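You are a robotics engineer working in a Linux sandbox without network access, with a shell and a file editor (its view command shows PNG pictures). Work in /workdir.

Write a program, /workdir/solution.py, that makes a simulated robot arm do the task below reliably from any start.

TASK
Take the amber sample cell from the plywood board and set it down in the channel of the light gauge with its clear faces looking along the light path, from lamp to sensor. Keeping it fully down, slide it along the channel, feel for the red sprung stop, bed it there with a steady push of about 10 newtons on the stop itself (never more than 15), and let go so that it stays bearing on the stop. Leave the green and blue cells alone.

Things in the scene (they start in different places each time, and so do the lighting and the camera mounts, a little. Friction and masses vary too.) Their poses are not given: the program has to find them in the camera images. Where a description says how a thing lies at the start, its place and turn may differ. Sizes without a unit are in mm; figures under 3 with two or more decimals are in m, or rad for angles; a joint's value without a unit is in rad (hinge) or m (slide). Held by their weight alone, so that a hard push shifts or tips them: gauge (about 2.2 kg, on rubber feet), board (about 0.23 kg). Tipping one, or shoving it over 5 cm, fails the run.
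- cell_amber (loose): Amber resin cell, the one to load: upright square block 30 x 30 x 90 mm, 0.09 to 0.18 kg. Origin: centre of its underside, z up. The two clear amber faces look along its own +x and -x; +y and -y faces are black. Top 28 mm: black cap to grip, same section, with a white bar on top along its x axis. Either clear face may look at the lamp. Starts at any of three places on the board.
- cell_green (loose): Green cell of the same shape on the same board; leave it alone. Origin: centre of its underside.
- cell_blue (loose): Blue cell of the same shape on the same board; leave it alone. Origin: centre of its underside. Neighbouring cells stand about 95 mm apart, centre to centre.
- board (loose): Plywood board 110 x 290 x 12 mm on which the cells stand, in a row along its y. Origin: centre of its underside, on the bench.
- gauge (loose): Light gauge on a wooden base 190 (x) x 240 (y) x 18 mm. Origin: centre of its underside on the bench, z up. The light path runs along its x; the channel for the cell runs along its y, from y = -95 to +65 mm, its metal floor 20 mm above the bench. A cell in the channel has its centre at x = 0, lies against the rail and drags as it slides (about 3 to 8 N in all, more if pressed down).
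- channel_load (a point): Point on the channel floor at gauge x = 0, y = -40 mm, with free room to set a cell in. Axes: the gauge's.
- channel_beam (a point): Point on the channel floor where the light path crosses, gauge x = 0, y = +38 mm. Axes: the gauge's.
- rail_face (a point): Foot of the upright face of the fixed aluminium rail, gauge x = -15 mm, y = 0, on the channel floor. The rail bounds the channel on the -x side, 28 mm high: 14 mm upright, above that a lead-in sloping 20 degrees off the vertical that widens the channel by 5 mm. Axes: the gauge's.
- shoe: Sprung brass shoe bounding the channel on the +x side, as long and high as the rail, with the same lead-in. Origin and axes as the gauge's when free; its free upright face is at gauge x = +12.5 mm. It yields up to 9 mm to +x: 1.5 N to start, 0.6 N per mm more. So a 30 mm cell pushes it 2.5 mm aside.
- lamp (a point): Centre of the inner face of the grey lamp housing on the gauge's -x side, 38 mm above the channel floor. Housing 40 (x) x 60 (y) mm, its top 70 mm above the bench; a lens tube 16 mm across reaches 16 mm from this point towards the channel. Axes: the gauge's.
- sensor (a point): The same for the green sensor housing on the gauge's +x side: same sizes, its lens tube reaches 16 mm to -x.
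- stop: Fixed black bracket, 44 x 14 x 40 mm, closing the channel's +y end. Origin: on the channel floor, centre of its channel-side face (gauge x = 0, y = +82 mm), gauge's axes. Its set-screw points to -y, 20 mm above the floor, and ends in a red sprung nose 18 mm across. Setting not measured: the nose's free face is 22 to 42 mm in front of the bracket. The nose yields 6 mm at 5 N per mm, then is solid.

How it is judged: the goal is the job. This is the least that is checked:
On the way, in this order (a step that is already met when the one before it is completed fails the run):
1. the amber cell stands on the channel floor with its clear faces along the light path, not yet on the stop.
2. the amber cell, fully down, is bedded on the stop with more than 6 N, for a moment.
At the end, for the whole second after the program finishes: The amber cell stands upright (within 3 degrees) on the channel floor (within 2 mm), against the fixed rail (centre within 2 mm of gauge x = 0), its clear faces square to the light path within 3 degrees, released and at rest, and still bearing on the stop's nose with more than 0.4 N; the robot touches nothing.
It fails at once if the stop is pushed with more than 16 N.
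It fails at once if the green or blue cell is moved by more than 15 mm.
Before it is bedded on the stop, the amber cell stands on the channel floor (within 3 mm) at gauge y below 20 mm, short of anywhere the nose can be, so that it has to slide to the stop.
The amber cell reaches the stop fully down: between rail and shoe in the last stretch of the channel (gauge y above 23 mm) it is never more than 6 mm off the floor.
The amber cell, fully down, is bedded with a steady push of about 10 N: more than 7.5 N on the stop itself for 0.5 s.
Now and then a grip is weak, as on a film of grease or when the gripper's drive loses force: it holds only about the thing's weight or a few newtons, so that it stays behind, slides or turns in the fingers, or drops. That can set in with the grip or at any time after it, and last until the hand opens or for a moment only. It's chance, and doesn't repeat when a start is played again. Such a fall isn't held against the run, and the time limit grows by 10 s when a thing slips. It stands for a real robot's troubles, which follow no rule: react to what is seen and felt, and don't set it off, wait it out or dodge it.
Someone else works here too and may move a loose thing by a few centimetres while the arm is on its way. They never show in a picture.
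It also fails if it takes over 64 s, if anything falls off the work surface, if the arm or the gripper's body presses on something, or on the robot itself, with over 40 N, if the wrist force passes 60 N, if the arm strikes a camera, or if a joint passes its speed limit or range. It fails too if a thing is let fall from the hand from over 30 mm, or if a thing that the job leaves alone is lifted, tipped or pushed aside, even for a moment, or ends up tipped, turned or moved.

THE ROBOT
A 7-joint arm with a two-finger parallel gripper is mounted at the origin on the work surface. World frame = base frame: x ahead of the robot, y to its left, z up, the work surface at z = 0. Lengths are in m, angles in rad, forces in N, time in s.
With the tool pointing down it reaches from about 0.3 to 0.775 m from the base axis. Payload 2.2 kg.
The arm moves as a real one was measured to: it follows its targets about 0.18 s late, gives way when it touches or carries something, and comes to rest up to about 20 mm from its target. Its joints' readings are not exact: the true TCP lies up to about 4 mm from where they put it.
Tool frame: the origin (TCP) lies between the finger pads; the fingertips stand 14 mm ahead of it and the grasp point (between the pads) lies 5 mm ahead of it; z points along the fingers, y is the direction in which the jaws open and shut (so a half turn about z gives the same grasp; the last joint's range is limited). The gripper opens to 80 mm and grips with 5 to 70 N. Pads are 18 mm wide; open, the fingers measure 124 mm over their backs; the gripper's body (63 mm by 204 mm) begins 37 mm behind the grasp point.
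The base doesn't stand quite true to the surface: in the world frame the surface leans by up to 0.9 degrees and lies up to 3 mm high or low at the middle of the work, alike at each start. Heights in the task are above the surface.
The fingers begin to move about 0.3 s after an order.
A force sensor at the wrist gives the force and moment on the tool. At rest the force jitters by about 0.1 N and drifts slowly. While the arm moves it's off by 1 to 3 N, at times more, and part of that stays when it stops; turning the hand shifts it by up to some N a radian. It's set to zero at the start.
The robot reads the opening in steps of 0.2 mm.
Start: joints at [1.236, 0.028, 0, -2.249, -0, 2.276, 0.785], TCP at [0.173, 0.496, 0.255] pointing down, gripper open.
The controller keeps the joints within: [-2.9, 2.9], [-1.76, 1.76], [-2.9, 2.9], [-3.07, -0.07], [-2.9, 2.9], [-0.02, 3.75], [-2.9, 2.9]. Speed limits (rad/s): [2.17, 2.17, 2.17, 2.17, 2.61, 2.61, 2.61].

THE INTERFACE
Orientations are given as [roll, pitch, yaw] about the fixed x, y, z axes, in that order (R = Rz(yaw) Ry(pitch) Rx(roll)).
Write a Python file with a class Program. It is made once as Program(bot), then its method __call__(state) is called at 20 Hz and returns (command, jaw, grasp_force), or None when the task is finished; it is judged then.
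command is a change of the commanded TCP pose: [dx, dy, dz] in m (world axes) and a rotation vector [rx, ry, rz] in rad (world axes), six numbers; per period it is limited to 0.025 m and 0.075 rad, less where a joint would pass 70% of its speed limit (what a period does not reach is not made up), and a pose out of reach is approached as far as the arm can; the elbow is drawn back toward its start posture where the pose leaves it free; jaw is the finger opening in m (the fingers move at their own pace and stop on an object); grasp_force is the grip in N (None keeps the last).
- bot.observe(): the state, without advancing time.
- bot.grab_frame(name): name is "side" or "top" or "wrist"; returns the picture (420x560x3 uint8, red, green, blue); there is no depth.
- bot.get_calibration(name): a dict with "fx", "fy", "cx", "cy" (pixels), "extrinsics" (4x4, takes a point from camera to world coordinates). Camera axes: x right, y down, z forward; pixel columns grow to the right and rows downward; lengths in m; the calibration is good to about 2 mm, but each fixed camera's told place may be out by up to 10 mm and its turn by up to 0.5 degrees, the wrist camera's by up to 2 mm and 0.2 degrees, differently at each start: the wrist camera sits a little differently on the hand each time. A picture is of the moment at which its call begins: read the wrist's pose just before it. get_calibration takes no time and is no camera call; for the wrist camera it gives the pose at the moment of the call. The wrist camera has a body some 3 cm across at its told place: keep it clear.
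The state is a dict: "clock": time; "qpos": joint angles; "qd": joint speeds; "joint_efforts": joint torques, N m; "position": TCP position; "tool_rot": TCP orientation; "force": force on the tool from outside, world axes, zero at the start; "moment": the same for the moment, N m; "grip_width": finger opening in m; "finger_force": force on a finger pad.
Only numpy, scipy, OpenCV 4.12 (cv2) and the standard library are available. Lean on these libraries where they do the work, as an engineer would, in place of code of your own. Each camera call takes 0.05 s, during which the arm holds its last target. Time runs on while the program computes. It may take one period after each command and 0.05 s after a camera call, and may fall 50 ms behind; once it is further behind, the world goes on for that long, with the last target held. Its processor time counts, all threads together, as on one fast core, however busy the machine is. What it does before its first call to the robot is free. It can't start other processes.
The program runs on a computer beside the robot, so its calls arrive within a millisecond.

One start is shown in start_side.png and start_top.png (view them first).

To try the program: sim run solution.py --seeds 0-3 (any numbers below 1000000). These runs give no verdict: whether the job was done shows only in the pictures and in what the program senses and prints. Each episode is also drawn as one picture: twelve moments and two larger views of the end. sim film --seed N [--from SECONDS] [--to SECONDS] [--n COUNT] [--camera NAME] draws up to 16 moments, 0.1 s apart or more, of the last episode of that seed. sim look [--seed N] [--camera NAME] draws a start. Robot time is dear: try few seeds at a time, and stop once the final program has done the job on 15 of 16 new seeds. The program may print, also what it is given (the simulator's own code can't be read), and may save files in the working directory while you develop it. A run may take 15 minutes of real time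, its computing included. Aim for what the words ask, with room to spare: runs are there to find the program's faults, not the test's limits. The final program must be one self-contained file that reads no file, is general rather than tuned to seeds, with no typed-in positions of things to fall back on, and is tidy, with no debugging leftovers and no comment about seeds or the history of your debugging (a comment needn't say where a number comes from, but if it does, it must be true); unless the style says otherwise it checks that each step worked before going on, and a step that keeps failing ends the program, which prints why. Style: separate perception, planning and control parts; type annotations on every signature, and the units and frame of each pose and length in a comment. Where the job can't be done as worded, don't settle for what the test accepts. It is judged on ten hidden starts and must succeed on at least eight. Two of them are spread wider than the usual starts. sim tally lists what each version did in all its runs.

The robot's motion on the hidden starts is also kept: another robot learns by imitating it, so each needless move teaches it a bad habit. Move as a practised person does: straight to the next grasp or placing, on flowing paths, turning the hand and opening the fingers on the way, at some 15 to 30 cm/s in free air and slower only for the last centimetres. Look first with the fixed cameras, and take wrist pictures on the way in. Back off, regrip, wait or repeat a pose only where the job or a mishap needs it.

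View /workdir/start_side.png

View /workdir/start_top.png

```bash
cd /workdir; ls -la; sim --help; sim run --help; sim look --help; sim film --help; nproc; python3 -V
```

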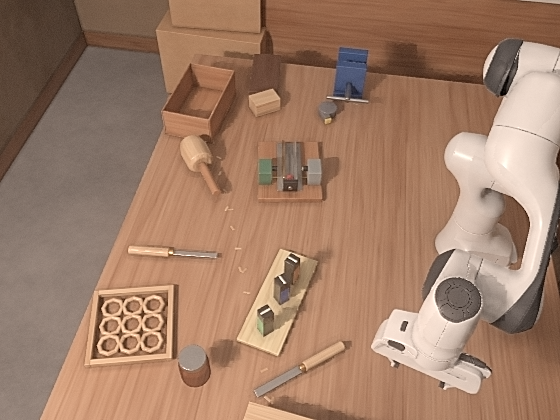

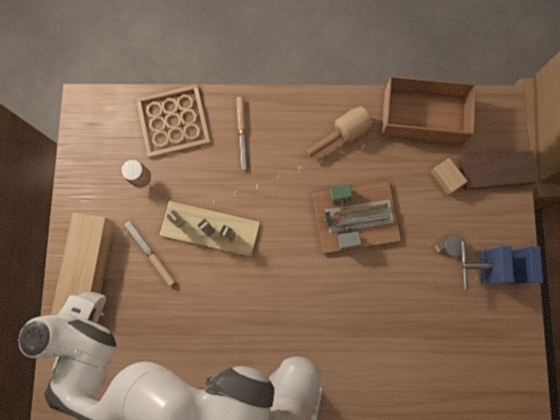

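```text
total 672
drwxr-xr-x  3 agent agent   4096 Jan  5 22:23 .
drwxr-xr-x 23 root  root    4096 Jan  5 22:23 ..
drwxr-xr-x  2 agent agent   4096 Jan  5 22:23 pics
-rw-r--r--  1 agent agent 338948 Jan  1  1970 start_side.png
-rw-r--r--  1 agent agent 332084 Jan  1  1970 start_top.png
usage: sim [-h] {run,look,film,tally} ...

positional arguments:
  {run,look,film,tally}

options:
  -h, --help            show this help message and exit
usage: sim run [-h] [--seeds SEEDS] [--film] program

positional arguments:
  program

options:
  -h, --help     show this help message and exit
  --seeds SEEDS
  --film
usage: sim look [-h] [--seed SEED] [--camera CAMERA]

options:
  -h, --help       show this help message and exit
  --seed SEED
  --camera CAMERA
usage: sim film [-h] [--seed SEED] [--from START] [--to STOP] [--n N]
                [--camera CAMERA]

options:
  -h, --help       show this help message and exit
  --seed SEED
  --from START
  --to STOP
  --n N
  --camera CAMERA
4
Python 3.13.15
```

```bash
cd /workdir; mkdir -p data dev; cat > dev/probe0.py <<'E'
import numpy as np, pickle, os, time
class Program:
    def __init__(s,bot):
        s.bot=bot
    def __call__(s,st):
        d={'st':st}
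        for n in ('side','top','wrist'):
            d[n]=(s.bot.get_calibration(n),s.bot.grab_frame(n))
        print(st); print({n:d[n][0] for n in ('side','top','wrist')})
        k='%.5f'%d['top'][0]['extrinsics'][0][3]
        print('key',k, os.getcwd())
        pickle.dump(d,open('/workdir/data/s_%s.pkl'%k,'wb'))
        return None
E
time sim run dev/probe0.py --seeds 0-1; ls data pics; sim look --seed 2 --camera wrist; sim tally
```

```text
seed 0: ran (1.45 s)
  peaks (forces smoothed over 0.04 s; joint_speed as a share of its limit): {'wrist_N': 0.04, 'joint_speed': 0.0}
  printed:
    {'clock': 0.0, 'qpos': array([ 1.23589807e+00,  3.23828412e-02,  1.03969774e-04, -2.24931649e+00,
           -1.20945378e-07,  2.27661078e+00,  7.85404106e-01]), 'qd': array([-0.00239031, -0.0012436 , -0.0019122 , -0.00011924,  0.0011399 ,
            0.00412667,  0.00026794]), 'joint_efforts': array([ 1.52606124e-01, -3.01965117e+01,  1.80398238e-01,  2.13618425e+01,
            4.69779914e-01,  2.42866592e+00,  2.91231770e-02]), 'position': array([0.17232356, 0.49533924, 0.25206732]), 'tool_rot': array([-3.14158942,  0.00508856,  1.23599498]), 'force': array([0., 0., 0.]), 'moment': array([-0.00243106, -0.0015725 , -0.00365671]), 'finger_force': 0.0, 'grip_width': 0.08058499999999999}
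    {'side': {'fx': 552.8105418447788, 'fy': 552.8105418447788, 'cx': 278.75140355671107, 'cy': 209.38061940442046, 'extrinsics': array([[-0.98897143, -0.11835577,  0.08903608,  0.388499  ],
           [-0.14791092,  0.75839163, -0.63479485,  0.95480126],
           [ 0.00760741, -0.64096338, -0.76753376,  1.22083705],
           [ 0.        ,  0.        ,  0.        ,  1.        ]])}, 'top': {'fx': 510.5687473236967, 'fy': 510.5687473236967, 'cx': 289.4986993297797, 'cy': 213.84658800312732, 'extrinsics': array([[-0.01010219, -0.97874892,  0.2048133 ,  0.22320173],
           [-0.99992315,  0.01135958,  0.00496435, -0.01669403],
           [-0.00718545, -0.20474741, -0.97878847,  1.51995982],
           [ 0.        ,  0.        ,  0.        ,  1.        ]])}, 'wrist': {'fx': 372.95351013027806, 'fy': 372.95351013027806, 'cx': 271.527730654721, 'cy': 211.28528094388093, 'extrinsics': array([[ 0.94450636, -0.30356921, -0.12551286,  0.18099136],
           [-0.32849086, -0.87426211, -0.35743464,  0.5792577 ],
           [-0.00122499,  0.37882911, -0.92546583,  0.32984878],
           [ 0.        ,  0.        ,  0.        ,  1.        ]])}}
    key 0.22320 /workdir
seed 1: ran (1.45 s)
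  peaks (forces smoothed over 0.04 s; joint_speed as a share of its limit): {'wrist_N': 0.04, 'joint_speed': 0.0}
  printed:
    {'clock': 0.0, 'qpos': array([ 1.23590063e+00,  3.23851831e-02,  1.00406042e-04, -2.24931904e+00,
            6.00923498e-07,  2.27661754e+00,  7.85399055e-01]), 'qd': array([-0.00204459, -0.00036559,  0.00259841,  0.00192603,  0.00143667,
            0.0023321 ,  0.00094527]), 'joint_efforts': array([ 1.53163332e-01, -3.01923655e+01,  1.82391447e-01,  2.13667780e+01,
            4.73473258e-01,  2.43025833e+00,  2.90582593e-02]), 'position': array([0.17232407, 0.49533928, 0.25206558]), 'tool_rot': array([-3.14158896,  0.00508668,  1.23599856]), 'force': array([0., 0., 0.]), 'moment': array([ 0.00360847, -0.00825602,  0.00244263]), 'finger_force': 0.0, 'grip_width': 0.08058499999999999}
    {'side': {'fx': 552.8105418447788, 'fy': 552.8105418447788, 'cx': 278.75140355671107, 'cy': 209.38061940442046, 'extrinsics': array([[-0.99365444, -0.07166884,  0.08668585,  0.38805914],
           [-0.11051426,  0.76542218, -0.63396804,  0.96860121],
           [-0.02091552, -0.63952518, -0.76848558,  1.23583796],
           [ 0.        ,  0.        ,  0.        ,  1.        ]])}, 'top': {'fx': 510.5687473236967, 'fy': 510.5687473236967, 'cx': 289.4986993297797, 'cy': 213.84658800312732, 'extrinsics': array([[-0.03613916, -0.97679798,  0.21109162,  0.20060761],
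           [-0.99915025,  0.03950555,  0.01175079, -0.00474657],
           [-0.01981743, -0.21048758, -0.97739564,  1.53775616],
           [ 0.        ,  0.        ,  0.        ,  1.        ]])}, 'wrist': {'fx': 372.95351013027806, 'fy': 372.95351013027806, 'cx': 271.527730654721, 'cy': 211.28528094388093, 'extrinsics': array([[ 0.94450636, -0.30356921, -0.12551286,  0.18099051],
           [-0.32849086, -0.87426211, -0.35743464,  0.57925793],
           [-0.00122499,  0.37882911, -0.92546583,  0.32984775],
           [ 0.        ,  0.        ,  0.        ,  1.        ]])}}
    key 0.20061 /workdir
2 run
data:
s_0.20061.pkl
s_0.22320.pkl

pics:
picture: /workdir/pics/look_1.png
version 1, dev/probe0.py: 2 runs, on seeds 0-1; peak wrist force 0 N, highest fall 0 mm, largest shift of a thing to be left alone 10 mm
The program as it stands hasn't run.

real	0m3.613s
user	0m0.036s
sys	0m0.004s
```

```bash
cd /workdir; sed -i '/print(st)/d' dev/probe0.py; sim run dev/probe0.py --seeds 0-23 | grep -E 'key|seed' | paste - - | awk '{gsub(":","",$2); print $2,$7}' | while read s k; do mv data/s_$k.pkl data/start_$s.pkl; done; ls data; cat > dev/mont.py <<'E'
import pickle,cv2,numpy as np
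for cam in ('top','side'):
    ims=[pickle.load(open(f'data/start_{i}.pkl','rb'))[cam][1] for i in range(12)]
    cv2.imwrite(f'pics/m_{cam}.png',np.vstack([np.hstack(ims[i*3:i*3+3]) for i in range(4)])[...,::-1])
E
python3 dev/mont.py
```

View /workdir/pics/m_top.png

View /workdir/pics/m_side.png

View /workdir/pics/look_1.png

```text
start_0.pkl
start_1.pkl
start_10.pkl
start_11.pkl
start_12.pkl
start_13.pkl
start_14.pkl
start_15.pkl
start_16.pkl
start_17.pkl
start_18.pkl
start_19.pkl
start_2.pkl
start_20.pkl
start_21.pkl
start_22.pkl
start_23.pkl
start_3.pkl
start_4.pkl
start_5.pkl
start_6.pkl
start_7.pkl
start_8.pkl
start_9.pkl
```

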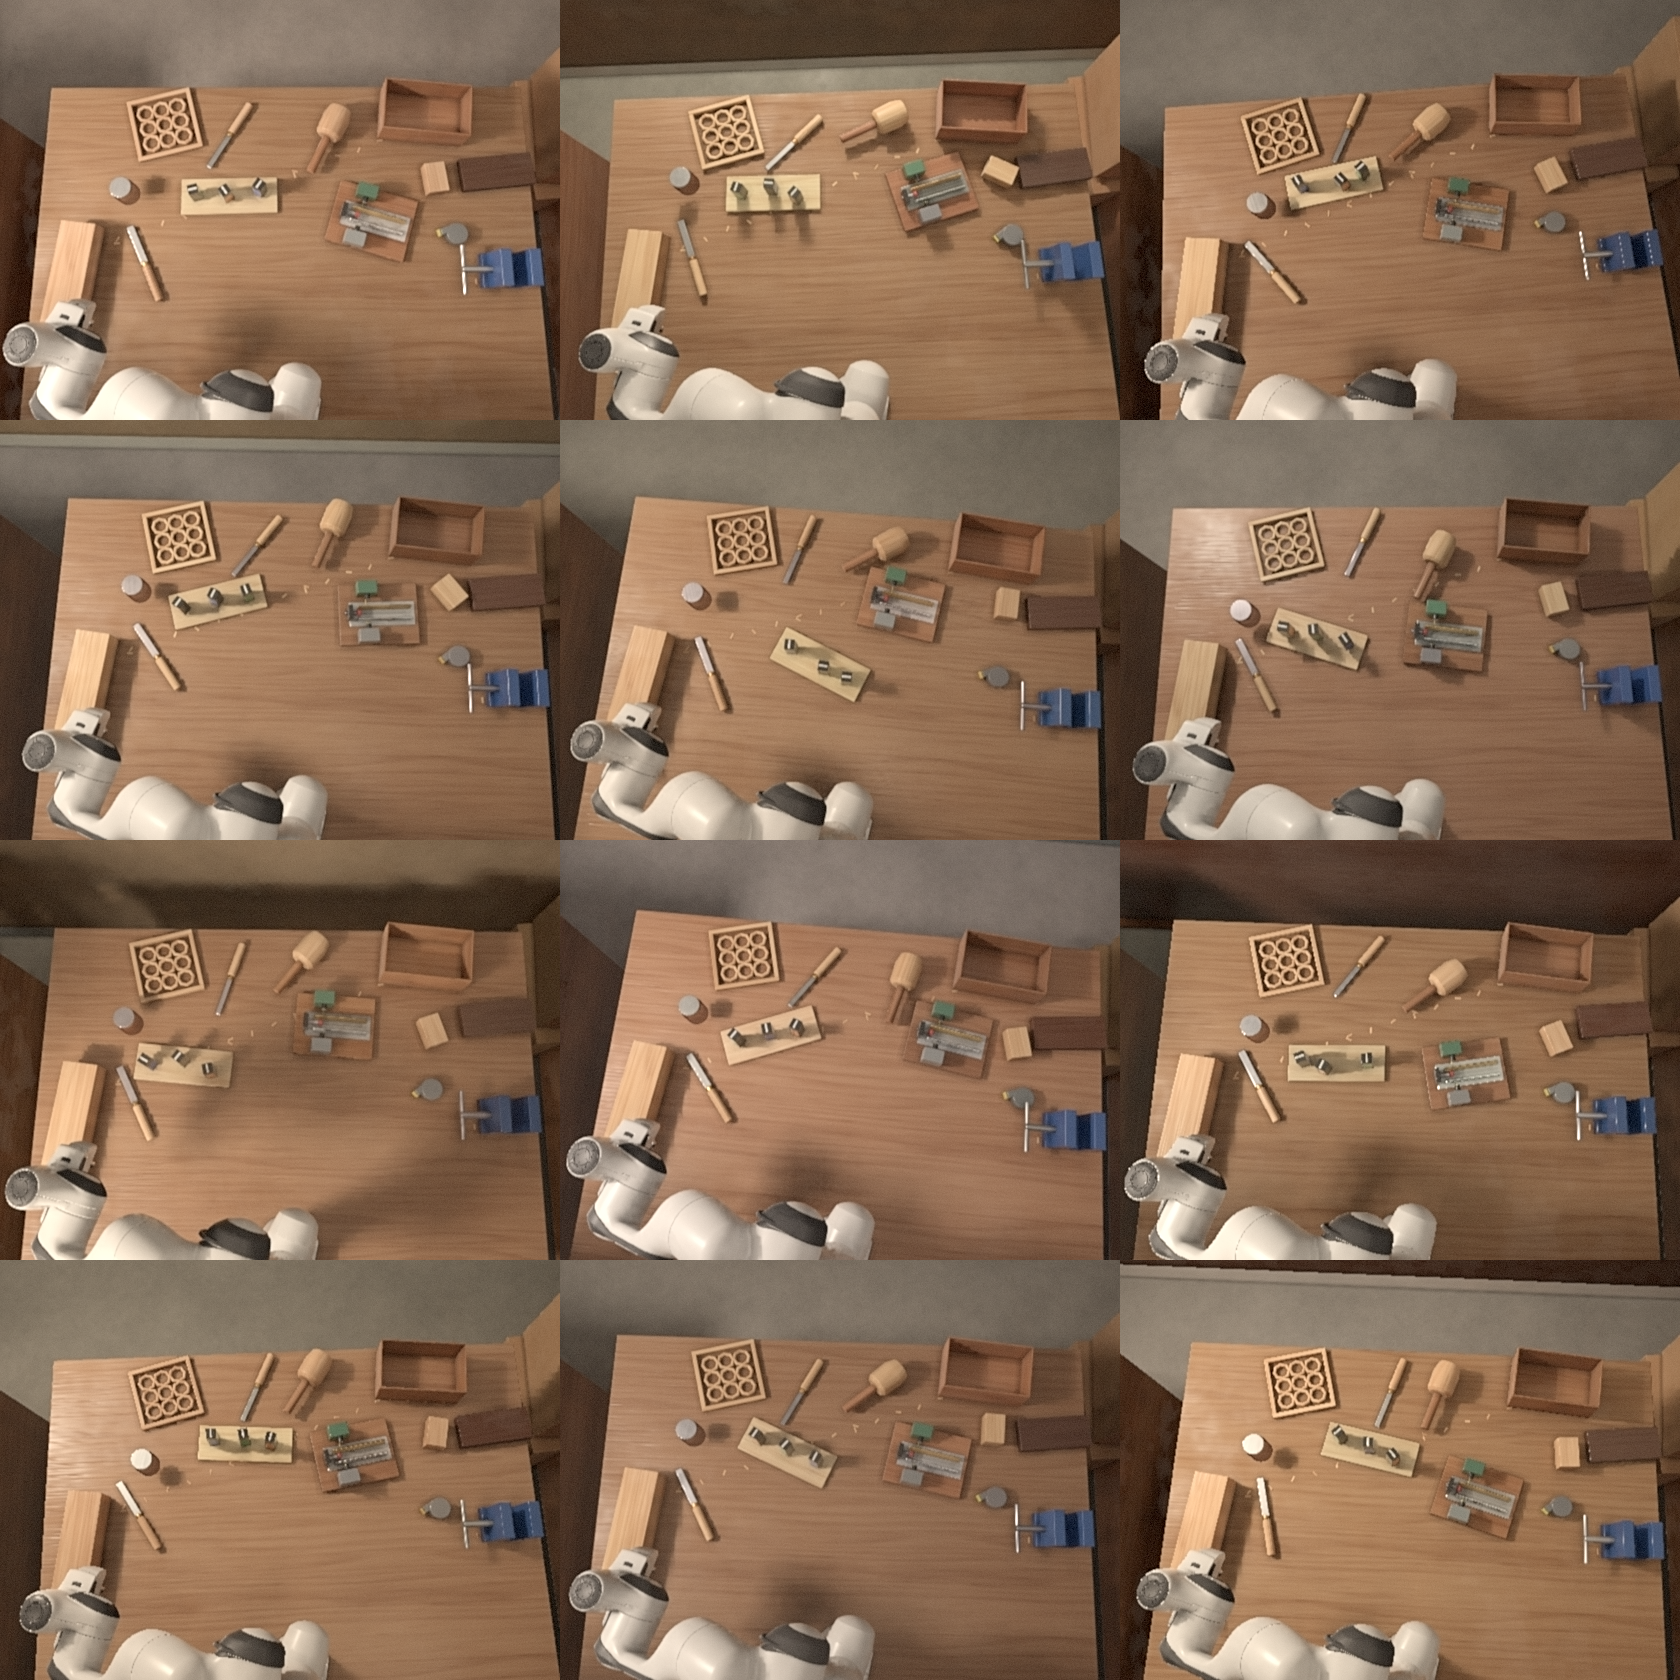

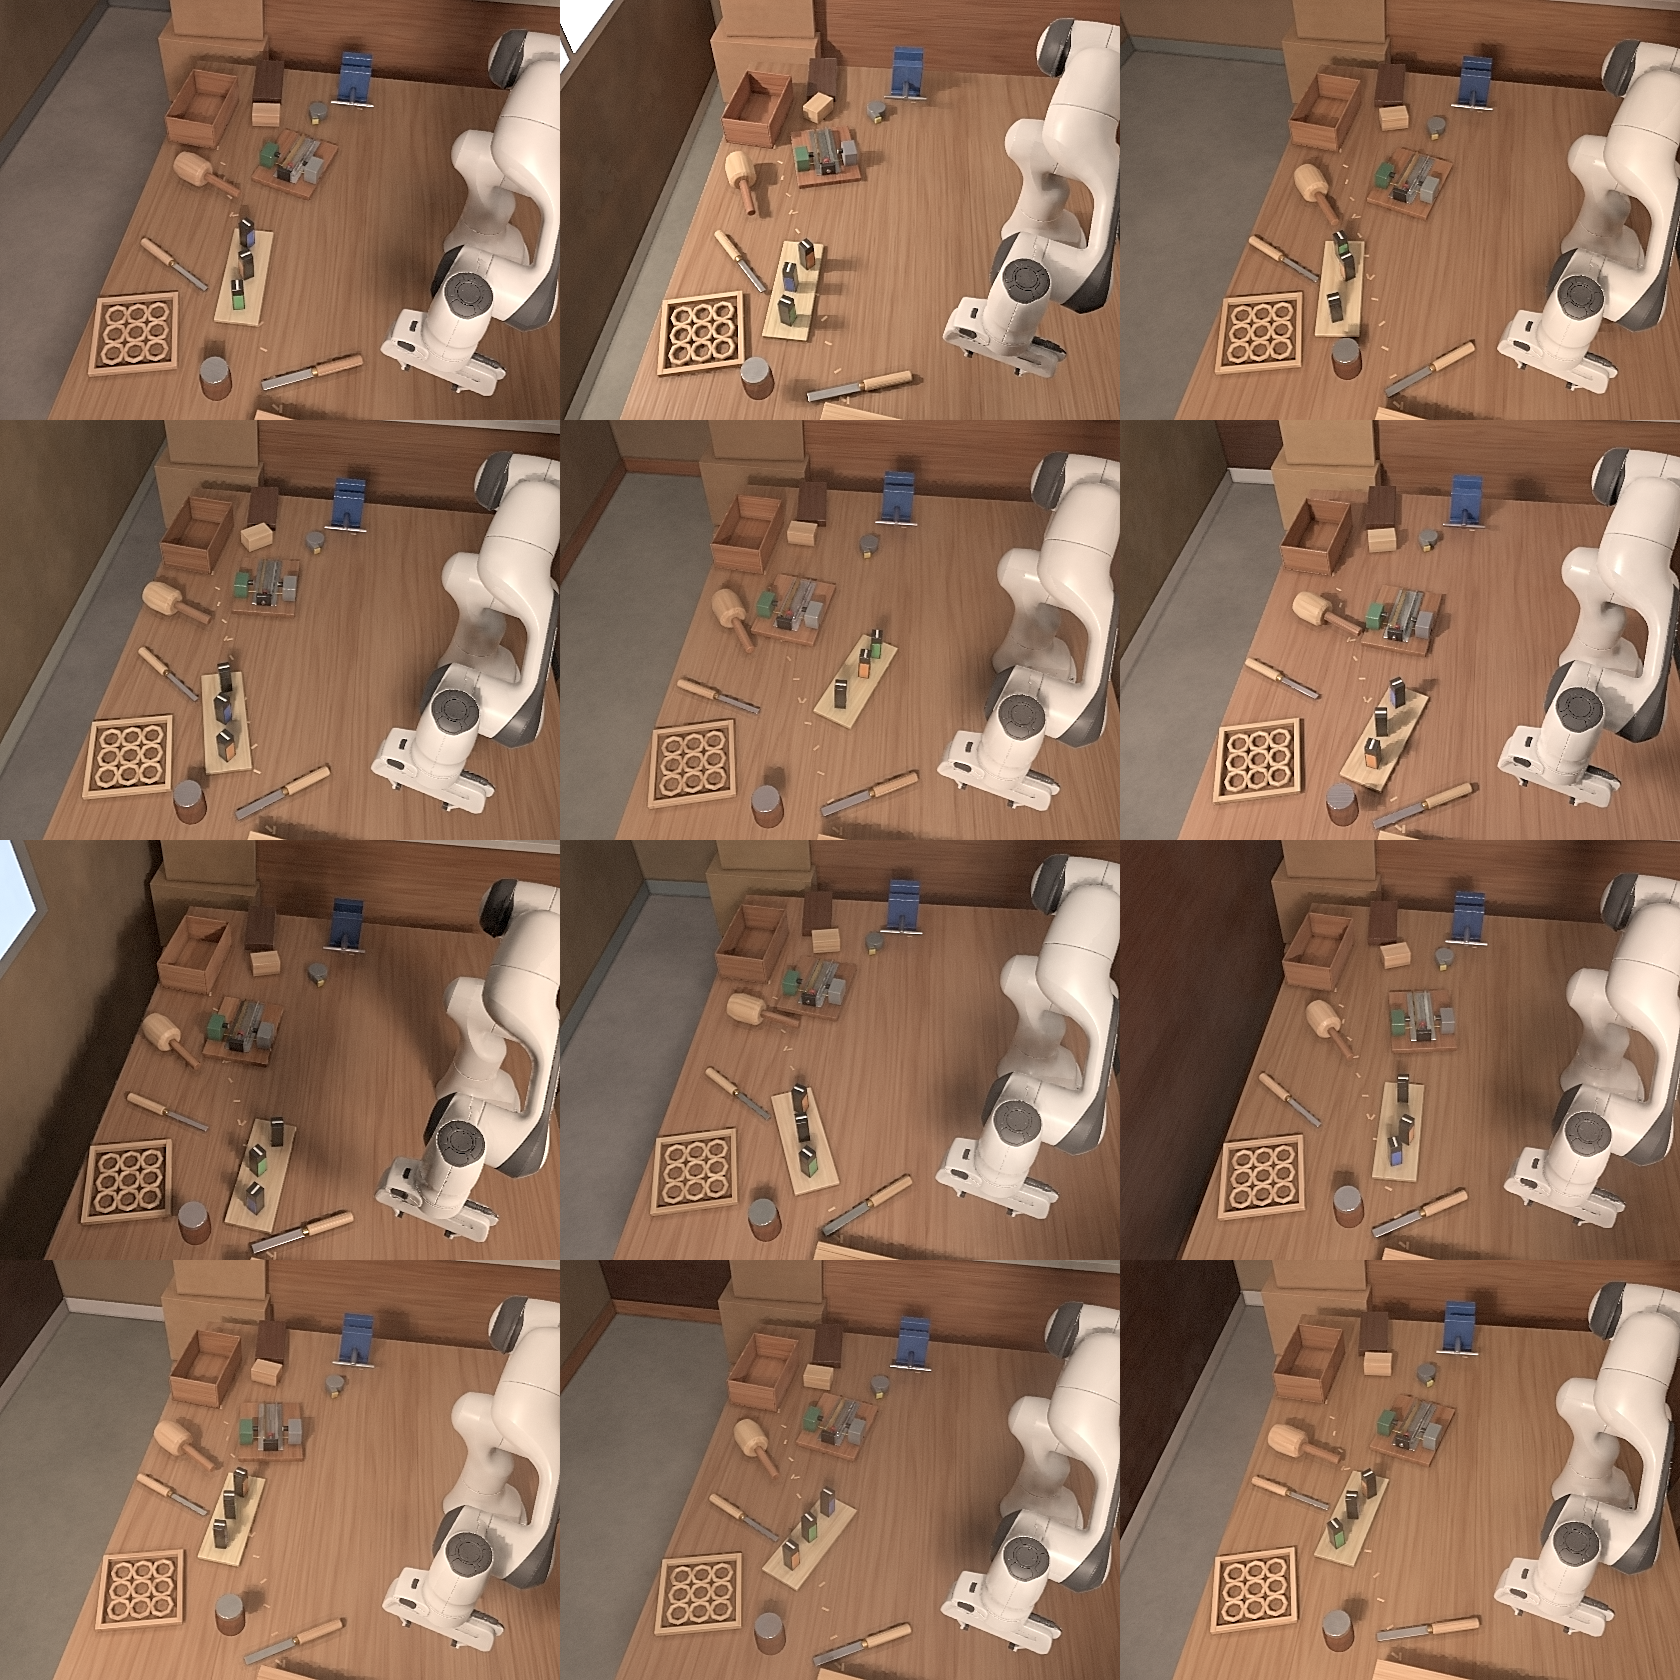

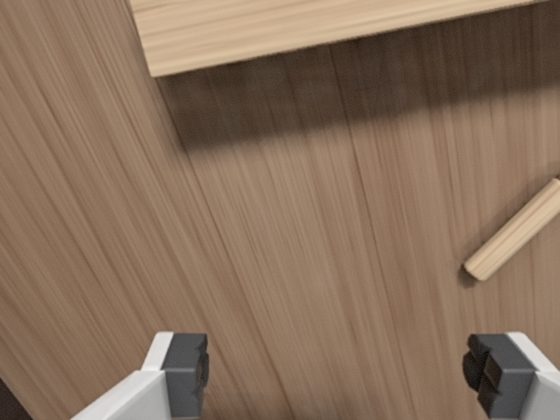

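```bash
cd /workdir; cat > dev/zoom.py <<'E'
import pickle,cv2,numpy as np
def ortho(cal,im,z,x0,x1,y0,y1,res):
    xs=np.arange(x1,x0,-res); ys=np.arange(y1,y0,-res)
    X,Y=np.meshgrid(xs,ys,indexing='ij'); P=np.stack([X,Y,np.full_like(X,z)],-1)
    T=cal['extrinsics']; c=(P-T[:3,3])@T[:3,:3]
    return cv2.remap(im,(c[...,0]/c[...,2]*cal['fx']+cal['cx']).astype('f4'),(c[...,1]/c[...,2]*cal['fy']+cal['cy']).astype('f4'),cv2.INTER_CUBIC)
rows=[]
for i in (0,1,6,8):
    d=pickle.load(open(f'data/start_{i}.pkl','rb'))
    rows.append(np.hstack([ortho(*d[c],0.102,.3,.72,-.45,.45,.001) for c in('top','side')]))
cv2.imwrite('pics/z.png',np.vstack(rows)[...,::-1])
from scipy.spatial.transform import Rotation as R
st=d['st'];T=np.eye(4);T[:3,:3]=R.from_euler('xyz',st['tool_rot']).as_matrix();T[:3,3]=st['position']
print(np.round(np.linalg.inv(T)@d['wrist'][0]['extrinsics'],4))
E
python3 dev/zoom.py
```

View /workdir/pics/z.png

```text
[[ 1.000e-04 -9.274e-01 -3.741e-01  8.170e-02]
 [ 1.000e+00  6.000e-04 -1.100e-03 -1.940e-02]
 [ 1.200e-03 -3.741e-01  9.274e-01 -7.820e-02]
 [ 0.000e+00  0.000e+00  0.000e+00  1.000e+00]]
```

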